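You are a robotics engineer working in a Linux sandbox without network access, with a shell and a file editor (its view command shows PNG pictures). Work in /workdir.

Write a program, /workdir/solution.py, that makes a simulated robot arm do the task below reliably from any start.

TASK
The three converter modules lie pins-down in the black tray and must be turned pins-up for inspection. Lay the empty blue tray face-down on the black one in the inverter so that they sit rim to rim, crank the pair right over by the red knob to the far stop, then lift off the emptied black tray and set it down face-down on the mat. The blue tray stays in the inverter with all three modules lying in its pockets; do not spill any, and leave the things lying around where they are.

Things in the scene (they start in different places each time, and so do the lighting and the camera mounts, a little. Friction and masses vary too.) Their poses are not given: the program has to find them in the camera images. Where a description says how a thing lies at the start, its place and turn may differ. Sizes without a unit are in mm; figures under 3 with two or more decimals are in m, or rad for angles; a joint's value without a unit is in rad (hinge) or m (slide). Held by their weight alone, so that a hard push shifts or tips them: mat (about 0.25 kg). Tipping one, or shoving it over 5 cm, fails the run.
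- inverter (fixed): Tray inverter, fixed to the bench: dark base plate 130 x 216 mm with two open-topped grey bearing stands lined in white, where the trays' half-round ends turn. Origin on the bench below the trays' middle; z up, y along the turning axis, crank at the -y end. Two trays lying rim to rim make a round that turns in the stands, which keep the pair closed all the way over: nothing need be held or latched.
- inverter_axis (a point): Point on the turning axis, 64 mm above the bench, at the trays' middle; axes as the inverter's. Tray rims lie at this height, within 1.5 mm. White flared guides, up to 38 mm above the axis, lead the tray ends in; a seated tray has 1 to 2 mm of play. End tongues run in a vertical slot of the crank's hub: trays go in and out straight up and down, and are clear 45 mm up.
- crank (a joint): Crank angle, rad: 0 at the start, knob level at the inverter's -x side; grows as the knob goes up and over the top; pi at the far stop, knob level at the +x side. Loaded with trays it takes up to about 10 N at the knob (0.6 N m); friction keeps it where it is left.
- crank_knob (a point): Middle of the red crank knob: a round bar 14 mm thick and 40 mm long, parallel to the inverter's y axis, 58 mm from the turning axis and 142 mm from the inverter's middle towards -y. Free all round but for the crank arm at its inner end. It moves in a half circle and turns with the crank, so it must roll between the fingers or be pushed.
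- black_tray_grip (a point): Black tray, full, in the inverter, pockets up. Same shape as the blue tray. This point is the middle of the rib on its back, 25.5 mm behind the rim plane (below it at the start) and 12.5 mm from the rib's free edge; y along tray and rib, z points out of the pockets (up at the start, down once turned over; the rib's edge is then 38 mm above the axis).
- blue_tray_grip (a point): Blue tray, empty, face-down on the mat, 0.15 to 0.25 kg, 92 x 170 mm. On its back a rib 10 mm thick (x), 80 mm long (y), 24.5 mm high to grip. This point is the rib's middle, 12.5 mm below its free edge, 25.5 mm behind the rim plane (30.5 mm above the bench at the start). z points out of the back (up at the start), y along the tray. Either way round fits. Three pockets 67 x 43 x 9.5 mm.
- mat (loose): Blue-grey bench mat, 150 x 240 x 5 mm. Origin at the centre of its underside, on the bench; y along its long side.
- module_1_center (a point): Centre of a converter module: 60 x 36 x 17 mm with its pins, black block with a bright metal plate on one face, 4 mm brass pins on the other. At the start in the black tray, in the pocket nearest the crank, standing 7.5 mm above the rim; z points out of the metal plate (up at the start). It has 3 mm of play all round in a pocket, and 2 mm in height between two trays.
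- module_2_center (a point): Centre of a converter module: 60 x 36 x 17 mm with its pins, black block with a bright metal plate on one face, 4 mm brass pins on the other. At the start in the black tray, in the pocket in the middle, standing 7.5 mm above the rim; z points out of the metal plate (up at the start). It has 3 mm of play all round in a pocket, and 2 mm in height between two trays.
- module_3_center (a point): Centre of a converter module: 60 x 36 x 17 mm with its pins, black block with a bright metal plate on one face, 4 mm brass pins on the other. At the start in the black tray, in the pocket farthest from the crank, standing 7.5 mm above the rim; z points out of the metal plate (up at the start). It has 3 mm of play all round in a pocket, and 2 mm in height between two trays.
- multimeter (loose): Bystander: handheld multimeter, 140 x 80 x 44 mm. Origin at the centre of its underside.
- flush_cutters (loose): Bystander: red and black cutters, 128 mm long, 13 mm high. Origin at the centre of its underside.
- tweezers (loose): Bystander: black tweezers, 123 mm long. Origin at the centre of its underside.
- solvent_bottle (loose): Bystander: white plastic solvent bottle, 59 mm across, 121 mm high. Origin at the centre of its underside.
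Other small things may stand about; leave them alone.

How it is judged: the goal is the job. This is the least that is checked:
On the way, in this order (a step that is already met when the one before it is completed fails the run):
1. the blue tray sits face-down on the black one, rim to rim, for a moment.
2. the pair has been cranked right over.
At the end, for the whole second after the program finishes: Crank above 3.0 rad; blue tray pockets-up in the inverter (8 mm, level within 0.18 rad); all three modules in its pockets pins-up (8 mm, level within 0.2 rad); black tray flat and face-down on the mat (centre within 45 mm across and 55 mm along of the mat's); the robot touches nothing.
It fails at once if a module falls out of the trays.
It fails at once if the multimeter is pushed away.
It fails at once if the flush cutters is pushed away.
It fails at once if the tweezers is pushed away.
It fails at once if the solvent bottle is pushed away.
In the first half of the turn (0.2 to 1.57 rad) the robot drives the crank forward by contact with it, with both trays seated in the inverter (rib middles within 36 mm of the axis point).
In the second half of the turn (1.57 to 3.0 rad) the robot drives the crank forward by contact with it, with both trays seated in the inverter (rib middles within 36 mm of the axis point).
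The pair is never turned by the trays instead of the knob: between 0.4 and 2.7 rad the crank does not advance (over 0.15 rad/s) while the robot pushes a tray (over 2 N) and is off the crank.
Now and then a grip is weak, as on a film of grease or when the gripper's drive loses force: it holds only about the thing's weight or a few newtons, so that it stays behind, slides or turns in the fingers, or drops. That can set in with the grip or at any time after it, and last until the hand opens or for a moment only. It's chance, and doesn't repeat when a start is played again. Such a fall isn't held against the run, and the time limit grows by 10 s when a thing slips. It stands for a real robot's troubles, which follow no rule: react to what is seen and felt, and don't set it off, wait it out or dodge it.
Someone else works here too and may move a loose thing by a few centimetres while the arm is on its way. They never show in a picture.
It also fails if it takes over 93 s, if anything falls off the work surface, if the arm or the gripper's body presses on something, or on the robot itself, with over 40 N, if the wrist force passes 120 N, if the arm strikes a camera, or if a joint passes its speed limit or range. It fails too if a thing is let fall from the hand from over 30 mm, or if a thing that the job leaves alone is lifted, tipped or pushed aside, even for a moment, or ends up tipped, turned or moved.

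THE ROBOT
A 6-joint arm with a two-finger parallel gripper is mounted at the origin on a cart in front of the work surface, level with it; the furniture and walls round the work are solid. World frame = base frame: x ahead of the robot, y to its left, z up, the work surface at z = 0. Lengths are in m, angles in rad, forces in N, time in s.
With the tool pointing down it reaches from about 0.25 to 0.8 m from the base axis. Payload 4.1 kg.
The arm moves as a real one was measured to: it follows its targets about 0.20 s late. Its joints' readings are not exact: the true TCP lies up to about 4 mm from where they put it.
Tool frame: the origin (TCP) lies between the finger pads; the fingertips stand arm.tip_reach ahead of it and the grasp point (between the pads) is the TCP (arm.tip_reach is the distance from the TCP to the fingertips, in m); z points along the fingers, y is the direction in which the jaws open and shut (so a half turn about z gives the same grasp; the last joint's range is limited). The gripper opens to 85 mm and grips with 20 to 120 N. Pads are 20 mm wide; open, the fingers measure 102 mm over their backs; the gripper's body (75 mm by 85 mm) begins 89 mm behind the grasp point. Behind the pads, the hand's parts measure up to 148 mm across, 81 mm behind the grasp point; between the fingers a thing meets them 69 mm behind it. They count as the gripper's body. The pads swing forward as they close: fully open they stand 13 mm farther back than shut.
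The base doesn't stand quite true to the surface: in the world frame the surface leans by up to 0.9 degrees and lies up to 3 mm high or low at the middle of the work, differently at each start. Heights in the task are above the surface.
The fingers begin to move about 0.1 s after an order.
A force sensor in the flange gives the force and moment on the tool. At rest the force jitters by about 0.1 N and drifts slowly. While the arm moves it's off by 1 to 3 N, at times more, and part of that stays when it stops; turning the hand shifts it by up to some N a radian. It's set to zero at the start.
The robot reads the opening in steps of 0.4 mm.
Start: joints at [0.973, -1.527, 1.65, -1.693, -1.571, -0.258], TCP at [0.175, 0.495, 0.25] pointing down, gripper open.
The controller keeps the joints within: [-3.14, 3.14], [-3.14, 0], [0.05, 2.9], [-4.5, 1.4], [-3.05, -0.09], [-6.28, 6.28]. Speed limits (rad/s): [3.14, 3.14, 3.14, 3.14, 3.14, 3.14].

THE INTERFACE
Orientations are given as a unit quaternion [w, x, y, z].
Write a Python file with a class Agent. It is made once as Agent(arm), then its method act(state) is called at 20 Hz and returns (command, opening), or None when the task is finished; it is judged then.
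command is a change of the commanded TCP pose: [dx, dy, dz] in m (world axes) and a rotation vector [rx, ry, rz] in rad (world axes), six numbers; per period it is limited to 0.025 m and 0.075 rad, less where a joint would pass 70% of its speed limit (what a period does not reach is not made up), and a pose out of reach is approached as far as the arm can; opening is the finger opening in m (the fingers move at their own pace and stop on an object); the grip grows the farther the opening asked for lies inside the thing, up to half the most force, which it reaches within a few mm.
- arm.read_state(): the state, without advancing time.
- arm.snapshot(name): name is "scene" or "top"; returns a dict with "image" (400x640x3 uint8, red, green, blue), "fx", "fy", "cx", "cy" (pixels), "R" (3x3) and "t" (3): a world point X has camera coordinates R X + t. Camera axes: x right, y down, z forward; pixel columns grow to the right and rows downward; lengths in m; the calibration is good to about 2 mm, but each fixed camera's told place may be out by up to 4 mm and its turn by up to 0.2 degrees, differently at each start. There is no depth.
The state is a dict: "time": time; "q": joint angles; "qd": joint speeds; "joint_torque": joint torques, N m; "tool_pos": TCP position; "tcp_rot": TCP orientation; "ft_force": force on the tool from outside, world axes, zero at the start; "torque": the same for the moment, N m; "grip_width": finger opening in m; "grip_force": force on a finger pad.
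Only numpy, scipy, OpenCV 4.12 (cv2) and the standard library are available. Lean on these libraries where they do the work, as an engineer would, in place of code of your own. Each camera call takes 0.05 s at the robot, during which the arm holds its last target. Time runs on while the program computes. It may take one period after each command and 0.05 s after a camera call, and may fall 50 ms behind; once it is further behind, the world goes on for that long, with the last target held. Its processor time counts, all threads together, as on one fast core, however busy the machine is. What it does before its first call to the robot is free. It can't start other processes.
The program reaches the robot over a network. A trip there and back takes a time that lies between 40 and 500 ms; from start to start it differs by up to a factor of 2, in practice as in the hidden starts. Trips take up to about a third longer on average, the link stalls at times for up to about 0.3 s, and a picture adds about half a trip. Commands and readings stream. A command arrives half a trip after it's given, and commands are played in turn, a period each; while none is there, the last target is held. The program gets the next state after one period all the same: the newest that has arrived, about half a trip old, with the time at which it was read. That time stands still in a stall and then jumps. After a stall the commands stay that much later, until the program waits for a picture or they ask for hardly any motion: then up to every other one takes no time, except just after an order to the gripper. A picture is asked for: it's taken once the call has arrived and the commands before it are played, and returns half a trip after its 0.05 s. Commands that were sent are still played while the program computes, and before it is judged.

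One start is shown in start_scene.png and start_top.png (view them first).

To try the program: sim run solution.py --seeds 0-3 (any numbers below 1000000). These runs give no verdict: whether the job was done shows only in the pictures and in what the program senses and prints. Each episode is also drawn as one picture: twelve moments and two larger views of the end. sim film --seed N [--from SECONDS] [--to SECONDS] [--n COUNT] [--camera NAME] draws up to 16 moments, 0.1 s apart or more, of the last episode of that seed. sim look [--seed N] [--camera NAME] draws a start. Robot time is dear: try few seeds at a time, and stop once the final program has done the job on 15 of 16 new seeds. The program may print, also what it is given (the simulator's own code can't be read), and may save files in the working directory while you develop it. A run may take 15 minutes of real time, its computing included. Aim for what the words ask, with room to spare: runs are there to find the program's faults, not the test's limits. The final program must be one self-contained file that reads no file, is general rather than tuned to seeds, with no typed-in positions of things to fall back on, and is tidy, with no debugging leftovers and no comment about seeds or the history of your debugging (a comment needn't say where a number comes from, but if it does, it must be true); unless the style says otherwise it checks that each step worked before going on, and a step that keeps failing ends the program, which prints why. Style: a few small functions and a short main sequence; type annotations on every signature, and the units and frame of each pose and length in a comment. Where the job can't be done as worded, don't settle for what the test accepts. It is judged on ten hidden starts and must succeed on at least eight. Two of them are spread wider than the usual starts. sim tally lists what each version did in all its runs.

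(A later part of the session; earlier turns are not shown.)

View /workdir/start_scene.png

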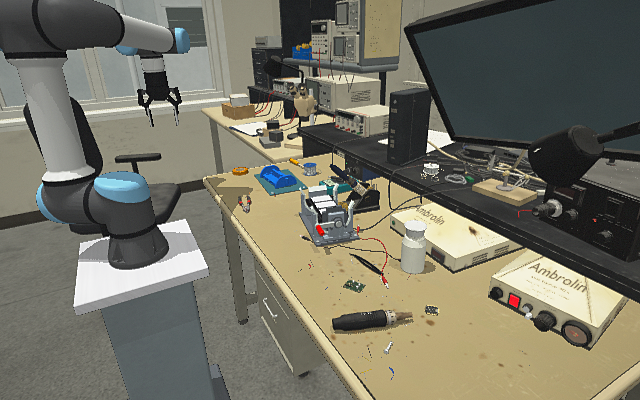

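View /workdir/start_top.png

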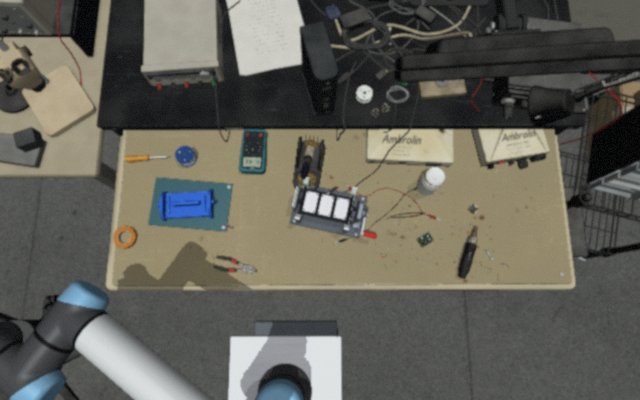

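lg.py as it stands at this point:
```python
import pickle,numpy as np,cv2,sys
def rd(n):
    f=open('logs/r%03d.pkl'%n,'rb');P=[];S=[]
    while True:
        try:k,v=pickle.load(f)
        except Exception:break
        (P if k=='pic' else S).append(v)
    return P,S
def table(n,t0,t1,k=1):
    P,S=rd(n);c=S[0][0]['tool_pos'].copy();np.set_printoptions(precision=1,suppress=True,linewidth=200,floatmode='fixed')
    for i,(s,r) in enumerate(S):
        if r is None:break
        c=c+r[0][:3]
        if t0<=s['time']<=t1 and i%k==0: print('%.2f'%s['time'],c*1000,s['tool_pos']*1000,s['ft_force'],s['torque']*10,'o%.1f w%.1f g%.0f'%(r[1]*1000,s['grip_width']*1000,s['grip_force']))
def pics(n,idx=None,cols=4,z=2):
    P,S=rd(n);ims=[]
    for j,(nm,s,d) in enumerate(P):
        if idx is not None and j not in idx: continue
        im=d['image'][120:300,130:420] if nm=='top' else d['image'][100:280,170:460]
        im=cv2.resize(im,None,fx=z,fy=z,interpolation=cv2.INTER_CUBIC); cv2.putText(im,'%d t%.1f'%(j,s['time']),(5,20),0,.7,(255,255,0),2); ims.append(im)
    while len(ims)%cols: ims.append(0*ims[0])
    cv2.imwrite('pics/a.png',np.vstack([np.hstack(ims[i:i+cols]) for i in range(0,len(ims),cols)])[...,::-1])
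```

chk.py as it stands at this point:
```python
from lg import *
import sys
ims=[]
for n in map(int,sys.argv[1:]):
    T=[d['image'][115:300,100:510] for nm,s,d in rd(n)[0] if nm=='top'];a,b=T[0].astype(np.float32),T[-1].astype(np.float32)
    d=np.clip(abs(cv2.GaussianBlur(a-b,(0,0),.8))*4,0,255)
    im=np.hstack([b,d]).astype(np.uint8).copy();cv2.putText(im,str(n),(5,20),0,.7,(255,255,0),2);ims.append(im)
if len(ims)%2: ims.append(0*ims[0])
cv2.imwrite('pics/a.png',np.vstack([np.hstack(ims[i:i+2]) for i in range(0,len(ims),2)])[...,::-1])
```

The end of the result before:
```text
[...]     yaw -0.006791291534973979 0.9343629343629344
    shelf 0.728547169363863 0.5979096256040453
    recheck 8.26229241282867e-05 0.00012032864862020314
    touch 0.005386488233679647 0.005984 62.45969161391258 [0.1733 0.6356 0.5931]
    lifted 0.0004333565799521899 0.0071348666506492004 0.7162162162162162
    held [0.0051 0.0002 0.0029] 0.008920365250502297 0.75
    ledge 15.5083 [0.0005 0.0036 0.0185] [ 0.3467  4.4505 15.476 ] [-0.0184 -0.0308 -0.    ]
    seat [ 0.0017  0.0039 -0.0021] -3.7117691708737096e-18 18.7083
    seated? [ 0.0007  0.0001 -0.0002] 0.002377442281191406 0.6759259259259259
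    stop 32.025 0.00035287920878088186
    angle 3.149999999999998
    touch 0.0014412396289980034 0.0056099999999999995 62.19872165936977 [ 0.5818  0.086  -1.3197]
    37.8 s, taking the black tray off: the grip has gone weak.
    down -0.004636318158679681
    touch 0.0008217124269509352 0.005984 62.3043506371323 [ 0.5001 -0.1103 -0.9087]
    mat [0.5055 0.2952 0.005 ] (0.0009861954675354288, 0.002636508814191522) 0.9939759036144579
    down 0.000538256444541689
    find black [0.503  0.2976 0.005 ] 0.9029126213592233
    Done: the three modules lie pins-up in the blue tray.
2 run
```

```bash
cd /workdir && python3 -c "
import lg; lg.table(34,28,39,5);print();lg.table(35,26,32.3,5)"; sim film --seed 41 --from 27 --to 41 --n 8 --camera scene
```

```text
28.22 [ 617.5 -212.6  109.2] [ 609.9 -213.4   99.9] [-6.6  0.9 -4.0] [ 4.1 20.2 -0.6] o12.5 w12.7 g16
28.47 [ 623.1 -211.8  114.5] [ 614.3 -212.7  105.8] [-8.2  0.9 -2.5] [ 5.4 23.8 -0.8] o12.5 w12.7 g16
28.72 [ 629.4 -210.7  119.2] [ 619.6 -211.9  111.4] [-8.6  1.3 -0.3] [ 6.4 26.0 -0.7] o12.5 w12.7 g16
28.97 [ 636.2 -209.7  123.3] [ 625.6 -211.0  116.5] [-8.8  1.5  1.0] [ 6.6 26.0 -0.8] o12.5 w12.7 g16
29.22 [ 643.1 -208.6  126.7] [ 632.3 -210.1  121.0] [-8.3  0.7  1.9] [ 4.8 24.7 -0.7] o12.5 w12.7 g16
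29.47 [ 650.3 -207.5  128.7] [ 639.2 -208.9  124.7] [-7.0 -0.1 -0.7] [ 3.0 21.3 -0.3] o12.5 w12.7 g15
29.72 [ 657.6 -206.4  128.7] [ 646.3 -207.9  127.4] [-7.2  0.2  0.7] [ 3.7 22.7  0.2] o12.5 w12.7 g15
29.97 [ 664.8 -205.2  127.7] [ 653.8 -206.8  128.7] [-7.1  0.9  4.1] [ 4.6 24.4  1.1] o12.5 w12.7 g15
30.22 [ 671.7 -204.2  125.7] [ 661.1 -205.9  128.1] [-6.3 -0.9  3.1] [ 0.9 22.2  0.6] o12.5 w12.7 g15
30.47 [ 678.2 -203.2  122.8] [ 668.1 -204.9  126.5] [-5.8 -1.8  2.8] [-1.6 22.1  0.2] o12.5 w12.7 g15
30.72 [ 684.3 -202.3  118.8] [ 674.8 -204.0  123.9] [-6.9 -1.7  2.1] [-3.0 24.9 -0.1] o12.5 w12.7 g15
30.97 [ 690.1 -201.4  113.6] [ 681.1 -203.1  120.6] [-6.6 -2.3  2.9] [-4.2 23.1 -0.6] o12.5 w12.7 g16
31.22 [ 695.2 -200.6  108.1] [ 687.2 -202.3  116.1] [-6.1 -2.6  4.1] [-4.7 19.6 -1.2] o12.5 w12.7 g16
31.47 [ 699.6 -200.0  102.5] [ 692.9 -201.5  111.1] [-4.6 -3.3  5.0] [-5.3 13.4 -2.2] o12.5 w12.7 g16
31.72 [ 703.2 -199.4   97.0] [ 697.8 -200.9  105.9] [-2.0 -3.6  6.5] [-6.2  6.7 -3.4] o12.5 w12.7 g17
31.97 [ 706.2 -199.0   91.8] [ 702.0 -200.4  100.8] [-0.5 -4.5  7.3] [-7.1 -0.2 -4.8] o12.5 w12.7 g17
32.22 [ 708.6 -198.7   87.0] [ 705.5 -200.0   95.8] [ 2.5 -4.9  8.1] [-8.2 -8.3 -6.6] o12.5 w12.7 g17
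32.47 [ 710.5 -198.5   82.7] [ 708.3 -199.6   91.0] [ 5.2 -4.9  8.5] [ -8.4 -14.3  -7.8] o12.5 w12.7 g17
32.72 [ 711.9 -198.4   79.1] [ 710.5 -199.4   86.7] [ 6.8 -5.3  8.5] [ -8.5 -18.0  -8.4] o12.5 w12.7 g18
32.97 [ 713.0 -198.4   76.2] [ 712.3 -199.2   82.7] [ 8.5 -4.6  8.0] [ -8.7 -20.5  -9.0] o12.5 w12.7 g18
33.22 [ 713.9 -198.4   74.1] [ 713.5 -199.1   79.4] [ 8.9 -4.6  7.3] [ -8.5 -20.5  -9.0] o12.5 w12.7 g18
33.47 [ 714.4 -198.4   72.8] [ 714.4 -199.0   76.8] [ 8.4 -4.7  6.4] [ -8.1 -18.1  -8.5] o12.5 w12.7 g18
33.72 [ 714.8 -198.5   72.5] [ 715.0 -198.9   75.0] [ 7.2 -4.0  6.3] [ -7.0 -14.3  -7.3] o12.5 w12.7 g18
33.97 [ 715.2 -198.6   71.6] [ 715.3 -198.9   74.1] [ 5.3 -3.0  5.8] [-5.1 -9.2 -5.4] o12.5 w12.7 g18
34.22 [ 715.5 -198.6   70.7] [ 715.6 -198.9   73.2] [ 3.6 -2.3  5.6] [-3.7 -4.9 -3.6] o12.5 w12.7 g18
34.47 [ 715.6 -198.6   69.7] [ 715.9 -198.9   72.2] [ 2.8 -2.2  5.4] [-2.8 -2.5 -2.8] o12.5 w12.7 g18
34.72 [ 715.8 -198.6   68.7] [ 716.1 -198.9   71.2] [ 2.8 -2.4  4.9] [-2.6 -2.7 -2.5] o12.5 w12.7 g18
34.97 [ 716.0 -198.6   67.8] [ 716.3 -198.9   70.3] [ 2.9 -2.0  5.4] [-2.2 -2.4 -2.2] o12.5 w12.7 g18
35.22 [ 716.2 -198.6   66.8] [ 716.4 -198.9   69.3] [ 3.0 -1.9  4.9] [-2.1 -3.0 -2.1] o12.5 w12.7 g18
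35.47 [ 716.3 -198.6   65.9] [ 716.6 -198.8   68.4] [ 2.1 -1.7  5.4] [-1.9 -2.2 -1.9] o12.5 w12.7 g18
35.72 [ 716.5 -198.6   64.9] [ 716.8 -198.8   67.4] [ 2.4 -1.3  5.3] [-1.7 -1.7 -1.8] o12.5 w12.7 g18
35.97 [ 716.6 -198.6   63.9] [ 716.9 -198.8   66.4] [ 2.4 -1.5  5.5] [-1.7 -1.8 -1.7] o12.5 w12.7 g18
36.22 [ 716.8 -198.6   62.9] [ 717.1 -198.8   65.4] [ 2.3 -1.6  5.6] [-1.7 -1.5 -1.6] o12.5 w12.7 g18
36.47 [ 716.9 -198.6   61.8] [ 717.2 -198.8   64.3] [ 2.3 -1.6  5.4] [-1.7 -0.9 -1.5] o12.5 w12.7 g18
36.72 [ 717.0 -198.6   60.8] [ 717.3 -198.8   63.3] [ 1.6 -1.4  5.6] [-1.4 -0.0 -1.3] o12.5 w12.7 g19
36.97 [ 717.1 -198.6   59.8] [ 717.4 -198.8   62.3] [ 1.4 -1.3  5.1] [-1.4  0.8 -1.3] o12.5 w12.7 g19
37.22 [ 717.1 -198.6   58.8] [ 717.5 -198.8   61.3] [-2.7 -0.5  9.1] [1.5 4.3 1.2] o12.5 w12.7 g19
37.47 [ 716.6 -198.5   59.7] [ 717.7 -198.9   61.0] [-12.0   1.8  17.8] [ 9.1 11.3  7.3] o12.5 w12.7 g20
37.72 [ 716.1 -198.5   58.7] [ 717.5 -198.9   61.2] [-1.0 -1.0 10.3] [ 0.6 -1.9 -0.1] o12.5 w12.7 g19
37.97 [ 716.6 -198.5   58.6] [ 717.3 -198.9   61.1] [ 8.6 -2.9  7.7] [ -4.3 -20.7  -5.8] o12.5 w12.7 g19
38.22 [ 716.9 -198.5   58.5] [ 717.5 -198.8   61.0] [-1.2 -0.5 14.6] [ 2.7 -9.9  0.4] o12.5 w12.7 g20
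38.47 [ 716.9 -198.5   61.0] [ 717.7 -198.9   60.9] [-10.9   1.4  19.4] [8.5 5.7 6.3] o28.0 w12.7 g20
38.72 [ 716.9 -198.5   61.0] [ 716.9 -198.5   60.7] [ 1.1 -0.8 -0.5] [-1.6  9.5 -0.2] o28.0 w28.0 g0
38.97 [ 700.1 -201.1   85.1] [ 716.9 -198.6   61.0] [ 0.7 -0.9 -1.1] [-1.7  9.4 -0.2] o28.0 w28.0 g0

26.18 [ 503.1 -360.4  105.9] [ 494.3 -359.0   93.1] [-4.9 -1.1 -4.4] [-4.9 13.7 -0.1] o12.5 w12.7 g16
26.43 [ 511.9 -362.0  114.5] [ 500.5 -360.2  102.7] [-7.3 -0.7 -3.3] [-2.6 20.5 -0.1] o12.5 w12.7 g15
26.68 [ 522.4 -364.0  121.5] [ 508.7 -361.8  111.8] [-8.2  0.0 -0.5] [-1.2 24.3 -0.2] o12.5 w12.7 g15
26.93 [ 534.2 -366.1  126.3] [ 518.8 -363.7  119.5] [-8.7 -0.1  1.7] [-1.1 24.8 -0.3] o12.5 w12.7 g15
27.18 [ 546.4 -368.3  128.1] [ 530.3 -365.9  125.1] [-8.2 -0.1  3.1] [-2.3 22.4 -0.3] o12.5 w12.7 g15
27.43 [ 558.4 -370.5  126.2] [ 542.6 -368.2  128.0] [-7.4 -0.4  7.4] [-1.5 22.0 -0.2] o12.5 w12.7 g15
27.68 [ 569.4 -372.5  121.9] [ 554.7 -370.4  127.0] [-6.8 -0.3  5.6] [-2.3 19.0 -0.4] o12.5 w12.7 g15
27.93 [ 578.8 -374.2  115.7] [ 566.0 -372.4  123.4] [-6.4 -0.2  4.3] [-1.6 18.2 -0.4] o12.5 w12.7 g15
28.18 [ 586.3 -375.6  108.4] [ 575.8 -374.2  117.7] [-6.2 -0.1  4.9] [-0.7 18.0 -0.4] o12.5 w12.7 g15
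28.43 [ 591.8 -376.6  100.2] [ 583.9 -375.6  110.7] [-5.1  0.9  5.6] [ 0.1 15.3 -0.3] o12.5 w12.7 g15
28.68 [ 595.6 -377.3   91.9] [ 589.9 -376.6  102.7] [-6.2  0.5  4.5] [ 0.6 17.9 -0.4] o12.5 w12.7 g15
28.93 [ 597.8 -377.7   84.9] [ 594.2 -377.4   94.4] [-5.6  0.6  5.4] [ 1.1 16.6 -0.3] o12.5 w12.7 g15
29.18 [ 599.0 -377.9   79.5] [ 596.9 -377.8   87.1] [-5.0  0.6  5.3] [ 1.0 14.4 -0.4] o12.5 w12.7 g15
29.43 [ 599.5 -378.0   76.3] [ 598.4 -378.1   81.3] [-3.8  0.5  5.1] [ 0.7 12.6 -0.3] o12.5 w12.7 g16
29.68 [ 599.6 -378.0   75.0] [ 599.2 -378.2   77.5] [-3.5  0.8  5.0] [ 0.6 11.2 -0.4] o12.5 w12.7 g16
29.93 [ 599.5 -378.0   73.3] [ 599.4 -378.3   75.8] [-3.3  0.7  4.8] [ 0.6  9.6 -0.4] o12.5 w12.7 g16
30.18 [ 599.4 -378.0   71.7] [ 599.5 -378.3   74.2] [-1.6  0.0  4.8] [-1.1  4.3 -0.4] o12.5 w12.7 g16
30.43 [ 599.4 -378.0   70.3] [ 599.6 -378.4   72.8] [-0.4 -0.4  5.3] [-1.9  1.3 -0.5] o12.5 w12.7 g16
30.68 [ 599.4 -378.0   68.9] [ 599.7 -378.4   71.4] [ 0.4 -0.7  5.7] [-2.5 -1.3 -0.5] o12.5 w12.7 g16
30.93 [ 599.5 -378.0   67.5] [ 599.8 -378.4   70.0] [ 0.5 -0.5  5.2] [-3.0 -3.2 -0.5] o12.5 w12.7 g16
31.18 [ 599.6 -378.0   66.1] [ 599.9 -378.4   68.6] [ 1.3 -0.9  5.1] [-3.0 -4.5 -0.5] o12.5 w12.7 g16
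31.43 [ 599.7 -378.0   64.7] [ 600.0 -378.3   67.2] [ 1.6 -0.1  5.4] [-2.4 -4.2 -0.4] o12.5 w12.7 g16
31.68 [ 599.8 -378.0   63.3] [ 600.0 -378.3   65.8] [ 1.0 -0.4  5.3] [-1.9 -3.0 -0.4] o12.5 w12.7 g16
31.93 [ 599.8 -378.0   62.3] [ 600.1 -378.4   64.8] [-2.9  2.5 14.1] [ 6.0  7.9 -0.4] o12.5 w12.7 g17
32.17 [ 599.8 -378.0   64.7] [ 600.2 -378.4   64.8] [-3.7  3.0 13.2] [ 7.5 10.9 -0.3] o28.0 w12.7 g17
picture: /workdir/pics/part_4_41.png
```

```bash
cd /workdir && python3 -c "s=open('dev.py').read();open('solution.py','w').write(''.join(l for l in s.splitlines(True) if not l.rstrip().endswith('#D')))"; awk 'length>112' solution.py; grep -n "print(" solution.py; python3 -m pyflakes solution.py 2>&1 | head; wc -l solution.py; sim run solution.py --seeds 200-203
```

```text
625:            print("Done: the three modules lie pins-up in the blue tray.")
627:            print(f"Stopped: {trouble}.")
639:                print(f"{self.hand.state['time']:.1f} s, {name}: {reason}.")
956 solution.py
seed 200: ran (50.49 s, 0.37 s of it while the program computed)
  peaks (forces smoothed over 0.04 s; joint_speed as a share of its limit): {'wrist_N': 32.56, 'joint_speed': 0.34}
  printed:
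    Done: the three modules lie pins-up in the blue tray.
seed 201: ran (47.61 s, 0.4 s of it while the program computed)
  peaks (forces smoothed over 0.04 s; joint_speed as a share of its limit): {'wrist_N': 33.24, 'joint_speed': 0.31}
  printed:
    Done: the three modules lie pins-up in the blue tray.
seed 202: ran (54.56 s, 0.46 s of it while the program computed)
  peaks (forces smoothed over 0.04 s; joint_speed as a share of its limit): {'wrist_N': 50.11, 'joint_speed': 0.31}
  printed:
    Done: the three modules lie pins-up in the blue tray.
seed 203: ran (46.43 s, 0.38 s of it while the program computed)
  peaks (forces smoothed over 0.04 s; joint_speed as a share of its limit): {'wrist_N': 36.91, 'joint_speed': 0.34}
  printed:
    Done: the three modules lie pins-up in the blue tray.
seed 200 drawn, picture: /workdir/pics/film_67_200.png
seed 201 drawn, picture: /workdir/pics/film_67_201.png
seed 202 drawn, picture: /workdir/pics/film_67_202.png
seed 203 drawn, picture: /workdir/pics/film_67_203.png
4 run
```

View /workdir/pics/film_67_202.png

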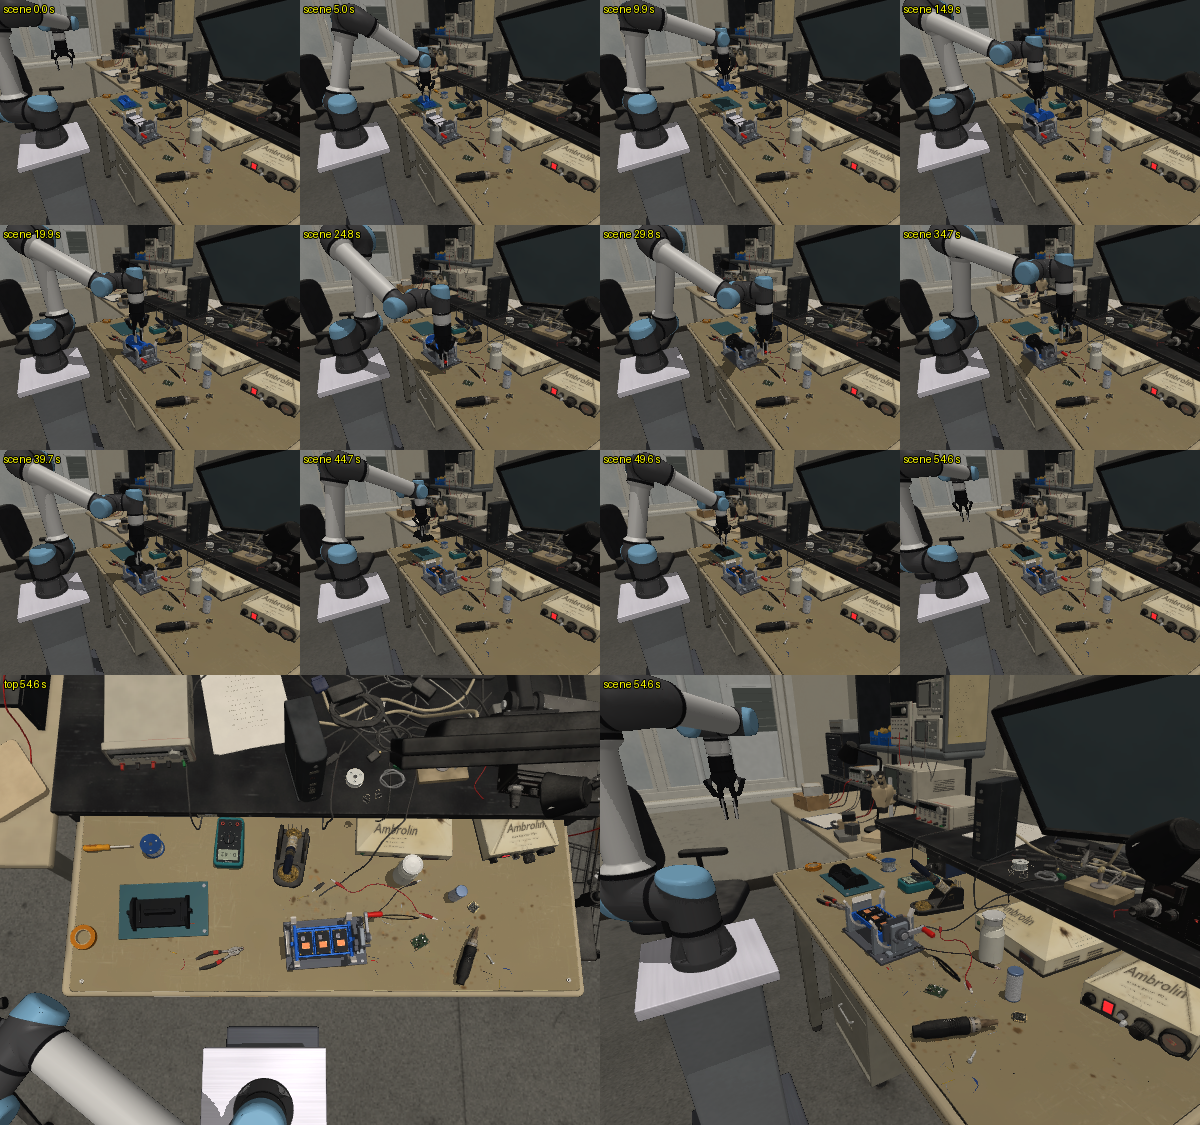

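```bash
cd /workdir && sim run solution.py --seeds 204-207 | grep -v drawn
```

```text
seed 204: ran (49.87 s, 0.38 s of it while the program computed)
  peaks (forces smoothed over 0.04 s; joint_speed as a share of its limit): {'wrist_N': 43.87, 'joint_speed': 0.33}
  printed:
    Done: the three modules lie pins-up in the blue tray.
seed 205: ran (50.4 s, 0.44 s of it while the program computed)
  peaks (forces smoothed over 0.04 s; joint_speed as a share of its limit): {'wrist_N': 31.65, 'joint_speed': 0.32}
  printed:
    Done: the three modules lie pins-up in the blue tray.
seed 206: ran (52.33 s, 0.46 s of it while the program computed)
  peaks (forces smoothed over 0.04 s; joint_speed as a share of its limit): {'wrist_N': 40.38, 'joint_speed': 0.29}
  printed:
    Done: the three modules lie pins-up in the blue tray.
seed 207: ran (75.73 s, 0.34 s of it while the program computed)
  peaks (forces smoothed over 0.04 s; joint_speed as a share of its limit): {'wrist_N': 39.58, 'joint_speed': 0.38}
  printed:
    34.2 s, taking the black tray off: the grip has gone weak.
    48.1 s, taking the black tray off: the grip has gone weak.
    Done: the three modules lie pins-up in the blue tray.
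4 run
```

```bash
cd /workdir && ls -t pics | head -4; sim run solution.py --seeds 208-211 | grep -v drawn
```

View /workdir/pics/film_71_207.png

```text
film_71_207.png
film_71_206.png
film_71_205.png
film_71_204.png
seed 208: ran (63.28 s, 0.35 s of it while the program computed)
  peaks (forces smoothed over 0.04 s; joint_speed as a share of its limit): {'wrist_N': 32.27, 'joint_speed': 0.3}
  printed:
    7.5 s, laying the blue tray on: the grip has gone weak.
    Done: the three modules lie pins-up in the blue tray.
seed 209: ran (48.23 s, 0.38 s of it while the program computed)
  peaks (forces smoothed over 0.04 s; joint_speed as a share of its limit): {'wrist_N': 36.39, 'joint_speed': 0.32}
  printed:
    Done: the three modules lie pins-up in the blue tray.
seed 210: ran (50.82 s, 0.4 s of it while the program computed)
  peaks (forces smoothed over 0.04 s; joint_speed as a share of its limit): {'wrist_N': 37.69, 'joint_speed': 0.29}
  printed:
    Done: the three modules lie pins-up in the blue tray.
seed 211: ran (51.55 s, 0.4 s of it while the program computed)
  peaks (forces smoothed over 0.04 s; joint_speed as a share of its limit): {'wrist_N': 41.18, 'joint_speed': 0.34}
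  printed:
    Done: the three modules lie pins-up in the blue tray.
4 run
```

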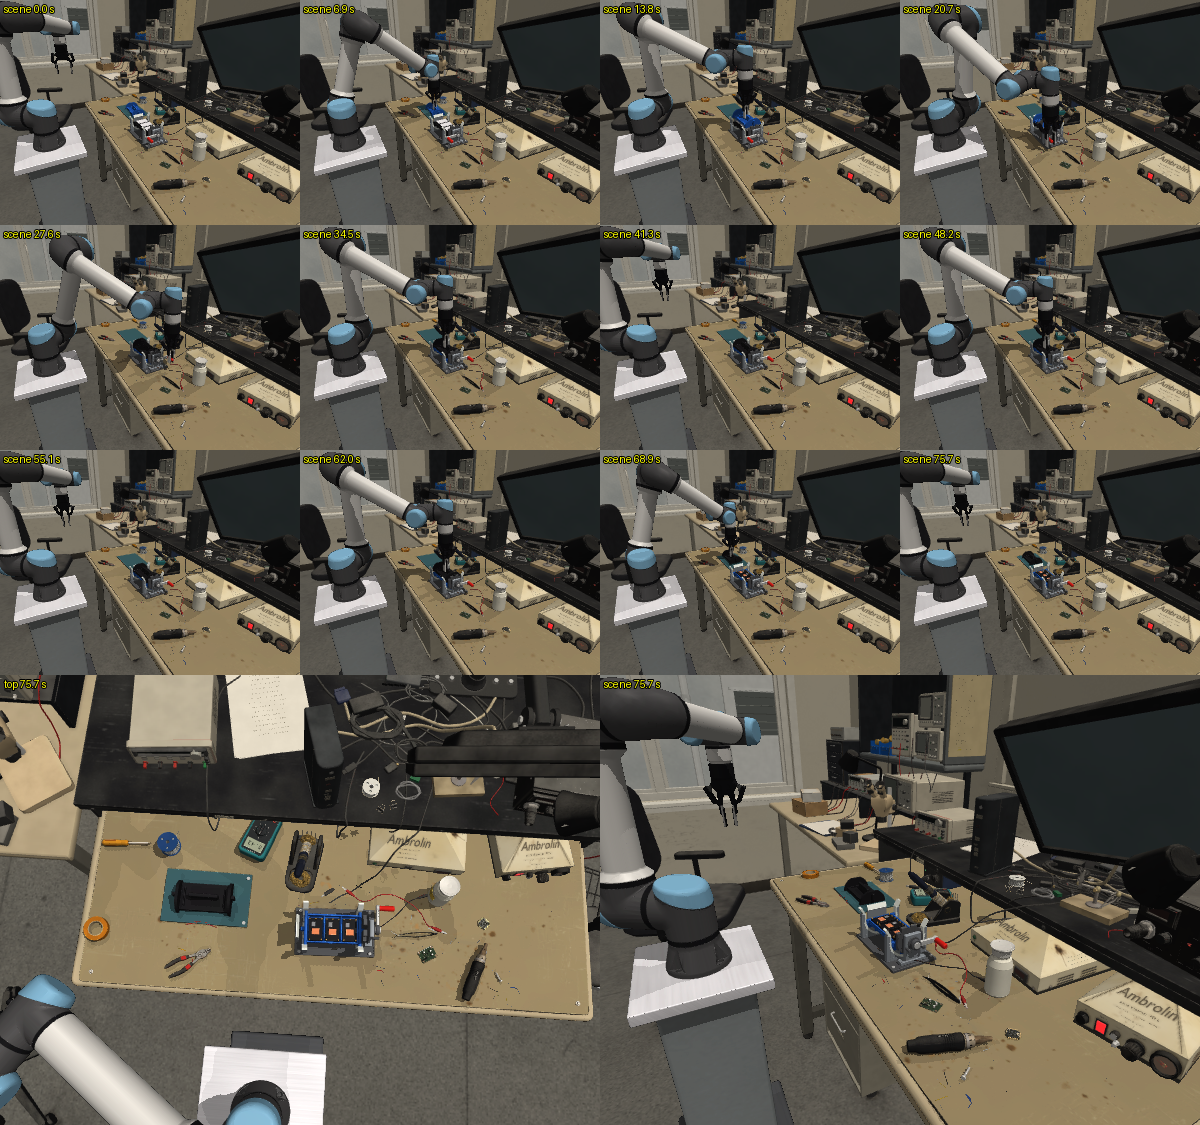

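```bash
cd /workdir && sim run solution.py --seeds 212-215 | grep -v drawn; python3 -c "
import lg; lg.table(35,36.6,40,2)"
```

```text
seed 212: ran (62.18 s, 0.38 s of it while the program computed)
  peaks (forces smoothed over 0.04 s; joint_speed as a share of its limit): {'wrist_N': 45.57, 'joint_speed': 0.36}
  printed:
    7.5 s, laying the blue tray on: the grip has gone weak.
    Done: the three modules lie pins-up in the blue tray.
seed 213: ran (69.18 s, 0.48 s of it while the program computed)
  peaks (forces smoothed over 0.04 s; joint_speed as a share of its limit): {'wrist_N': 45.02, 'joint_speed': 0.31}
  printed:
    8.3 s, laying the blue tray on: the grip has gone weak.
    Done: the three modules lie pins-up in the blue tray.
seed 214: ran (51.17 s, 0.36 s of it while the program computed)
  peaks (forces smoothed over 0.04 s; joint_speed as a share of its limit): {'wrist_N': 36.07, 'joint_speed': 0.35}
  printed:
    Done: the three modules lie pins-up in the blue tray.
seed 215: ran (51.38 s, 0.38 s of it while the program computed)
  peaks (forces smoothed over 0.04 s; joint_speed as a share of its limit): {'wrist_N': 32.08, 'joint_speed': 0.3}
  printed:
    Done: the three modules lie pins-up in the blue tray.
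4 run
36.67 [ 567.8 -224.4   95.7] [ 567.8 -224.4   98.2] [-0.6  0.8  0.3] [ 0.3  0.3 -0.3] o28.0 w28.0 g0
36.77 [ 567.8 -224.4   94.9] [ 567.8 -224.4   97.4] [-0.7  0.8  0.7] [ 0.2  0.4 -0.2] o28.0 w28.0 g0
36.88 [ 567.8 -224.4   96.8] [ 567.9 -224.4   96.8] [-1.4  1.7  5.8] [ 2.2  1.0 -0.1] o28.0 w28.0 g3
36.98 [ 567.8 -224.4   98.4] [ 568.1 -224.6   96.4] [-1.5  1.2  8.1] [ 1.5  0.6 -0.0] o28.0 w28.0 g4
37.08 [ 567.8 -224.4  100.9] [ 568.1 -224.6   96.3] [-0.6  0.6  5.2] [-0.4 -0.9 -0.2] o28.0 w28.0 g2
37.17 [ 567.8 -224.4  101.3] [ 567.8 -224.4   96.8] [-0.6  0.5 -0.1] [ 0.2  0.3 -0.1] o0.0 w28.0 g0
37.27 [ 567.8 -224.4  101.3] [ 567.7 -224.4   98.4] [-0.6  0.3  0.3] [ 0.2  0.2 -0.2] o0.0 w28.0 g0
37.38 [ 567.8 -224.4  101.3] [ 567.8 -224.4  100.0] [-0.6  0.4  0.6] [ 0.2  0.2 -0.1] o0.0 w25.4 g0
37.48 [ 567.8 -224.4  101.3] [ 567.8 -224.4  100.8] [-0.6  0.2 -0.1] [ 0.1 -0.0 -0.1] o0.0 w10.8 g0
37.58 [ 567.8 -224.4  101.3] [ 567.8 -224.4  101.2] [-0.3  0.4 -0.6] [-0.5 -0.9 -0.3] o0.0 w5.6 g62
37.67 [ 567.8 -224.4  105.3] [ 567.8 -224.4  101.3] [-0.6  0.5 -0.8] [ 0.2 -0.9 -0.1] o0.0 w5.6 g62
37.77 [ 567.8 -224.4  107.3] [ 567.7 -224.3  101.3] [-0.6  0.1 -0.7] [ 0.0 -0.7 -0.3] o0.0 w9.7 g7
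37.88 [ 567.8 -224.4  107.3] [ 567.7 -224.3  102.5] [-0.6  0.5 -0.9] [ 0.2 -0.3 -0.3] o0.0 w9.7 g6
37.98 [ 567.8 -224.4  107.3] [ 567.7 -224.4  104.9] [-1.4  0.1 -0.0] [ 0.3  1.1 -0.3] o0.0 w9.7 g5
38.08 [ 567.8 -224.4  107.3] [ 567.7 -224.4  106.3] [-1.2  0.4  0.1] [ 0.4  1.2 -0.4] o0.0 w9.7 g5
38.17 [ 567.8 -224.4  107.3] [ 567.7 -224.4  106.9] [-1.3  0.4 -0.0] [ 0.3  1.2 -0.3] o0.0 w9.7 g5
38.27 [ 567.8 -224.4  106.3] [ 567.7 -224.4  107.2] [-1.2  0.2 -0.1] [ 0.1  0.8 -0.3] o0.0 w9.7 g5
38.38 [ 567.8 -224.4  104.3] [ 567.7 -224.4  107.2] [-1.0  0.0 -0.1] [ 0.0  0.5 -0.3] o0.0 w9.7 g5
38.48 [ 567.8 -224.4  103.1] [ 567.8 -224.4  107.1] [-1.4  0.2  0.7] [ 0.3  1.6 -0.4] o0.0 w9.7 g5
38.58 [ 567.8 -224.4  102.1] [ 567.8 -224.4  106.1] [-1.3  0.4  0.8] [ 0.4  1.4 -0.3] o0.0 w9.7 g5
38.67 [ 567.8 -224.4  100.6] [ 567.8 -224.4  104.6] [-1.0  0.2  0.9] [ 0.2  0.8 -0.3] o0.0 w9.7 g5
38.77 [ 567.8 -224.4   99.4] [ 567.8 -224.4  103.4] [-0.9  0.8  0.9] [ 0.2  0.9 -0.4] o0.0 w9.7 g5
38.88 [ 567.8 -224.4   98.2] [ 567.8 -224.4  102.2] [-1.5  0.2  1.2] [ 0.1  0.7 -0.4] o0.0 w9.7 g5
38.98 [ 567.8 -224.4   96.9] [ 567.8 -224.4  100.9] [-0.9  0.4  0.8] [ 0.1  0.4 -0.4] o0.0 w9.7 g6
39.08 [ 567.8 -224.4   95.7] [ 567.8 -224.4   99.7] [-0.5  0.7  0.6] [ 0.2  0.4 -0.3] o0.0 w9.7 g6
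39.17 [ 567.8 -224.4   94.5] [ 567.8 -224.4   98.5] [-1.1  0.7  0.8] [ 0.1  0.2 -0.4] o0.0 w9.7 g6
39.27 [ 567.8 -224.4   93.2] [ 567.8 -224.4   97.2] [-1.0  0.5  0.5] [ 0.1  0.2 -0.4] o0.0 w9.7 g6
39.38 [ 567.7 -224.4   96.7] [ 568.0 -224.6   96.7] [-6.1  1.9 16.4] [ 5.3 15.2 -0.3] o0.0 w10.1 g11
39.47 [ 567.7 -224.4   96.7] [ 568.4 -225.0   96.5] [-5.9  2.1 25.6] [ 5.6 14.2 -0.3] o28.0 w11.6 g15
39.58 [ 567.7 -224.4   96.7] [ 568.6 -225.1   96.6] [-2.0  0.2 16.9] [-0.4  3.4 -0.3] o28.0 w12.3 g9
39.67 [ 567.7 -224.4   96.7] [ 568.2 -224.7   96.6] [-1.7  0.6  4.8] [ 0.6  3.5 -0.2] o28.0 w22.1 g2
39.77 [ 567.7 -224.4   96.7] [ 567.7 -224.5   96.5] [-1.7 -0.2  0.8] [-0.2  2.4 -0.2] o28.0 w28.0 g0
39.88 [ 567.7 -224.4  101.8] [ 567.8 -224.4   96.6] [-0.8  0.2  0.1] [ 0.2  0.3 -0.2] o28.0 w28.0 g0
39.98 [ 567.7 -224.4  114.4] [ 567.7 -224.4   96.7] [-1.1  0.3  0.0] [ 0.2  0.3 -0.2] o28.0 w28.0 g0
```

```bash
cd /workdir && sim tally | tail -4; python3 - <<'E'
import cv2,glob,numpy as np
ims=[]
for s in range(200,216):
    im=cv2.imread(glob.glob(f'pics/film_*_{s}.png')[0])[800:1020,90:470]
    im=cv2.resize(im,None,fx=1.3,fy=1.3,interpolation=cv2.INTER_CUBIC); cv2.putText(im,str(s),(5,22),0,.8,(0,255,255),2); ims.append(im)
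cv2.imwrite('pics/a.png',np.vstack([np.hstack(ims[i:i+4]) for i in range(0,16,4)]))
E
python3 -c "s=open('dev.py').read();print(open('solution.py').read()==''.join(l for l in s.splitlines(True) if not l.rstrip().endswith('#D')))"; grep -niE "seed|debug|#D|open\(" solution.py
```

View /workdir/pics/a.png

```text
version 15, solution.py: 2 runs, on seeds 41,151; peak wrist force 113 N, highest fall 0 mm, largest shift of a thing to be left alone 0 mm
version 16, dbg.py: 1 runs, on seeds 41; peak wrist force 33 N, highest fall 0 mm, largest shift of a thing to be left alone 0 mm
version 17, dbg.py: 2 runs, on seeds 41,144; peak wrist force 33 N, highest fall 0 mm, largest shift of a thing to be left alone 0 mm
version 18, solution.py as it stands: 16 runs, on seeds 200-215; peak wrist force 50 N, highest fall 0 mm, largest shift of a thing to be left alone 0 mm
True
```

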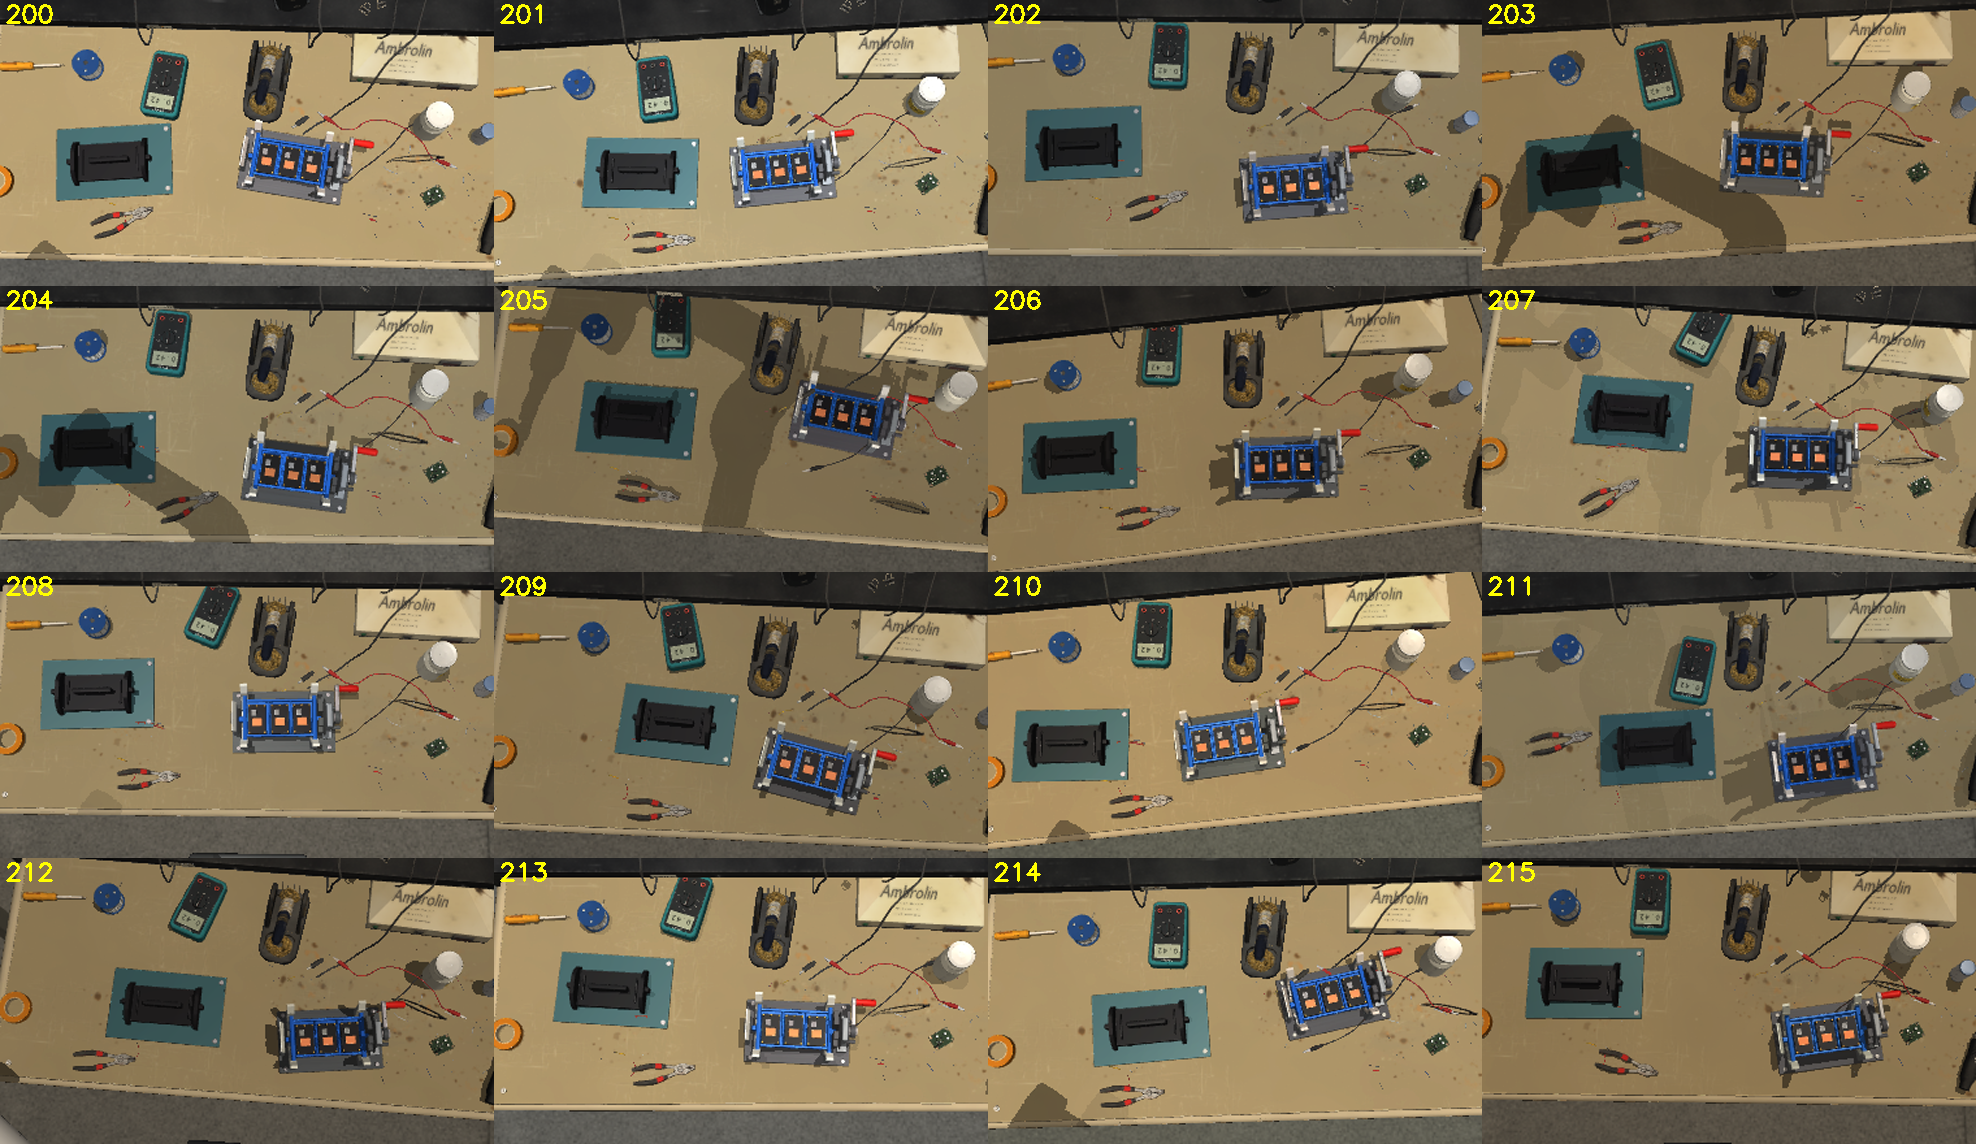

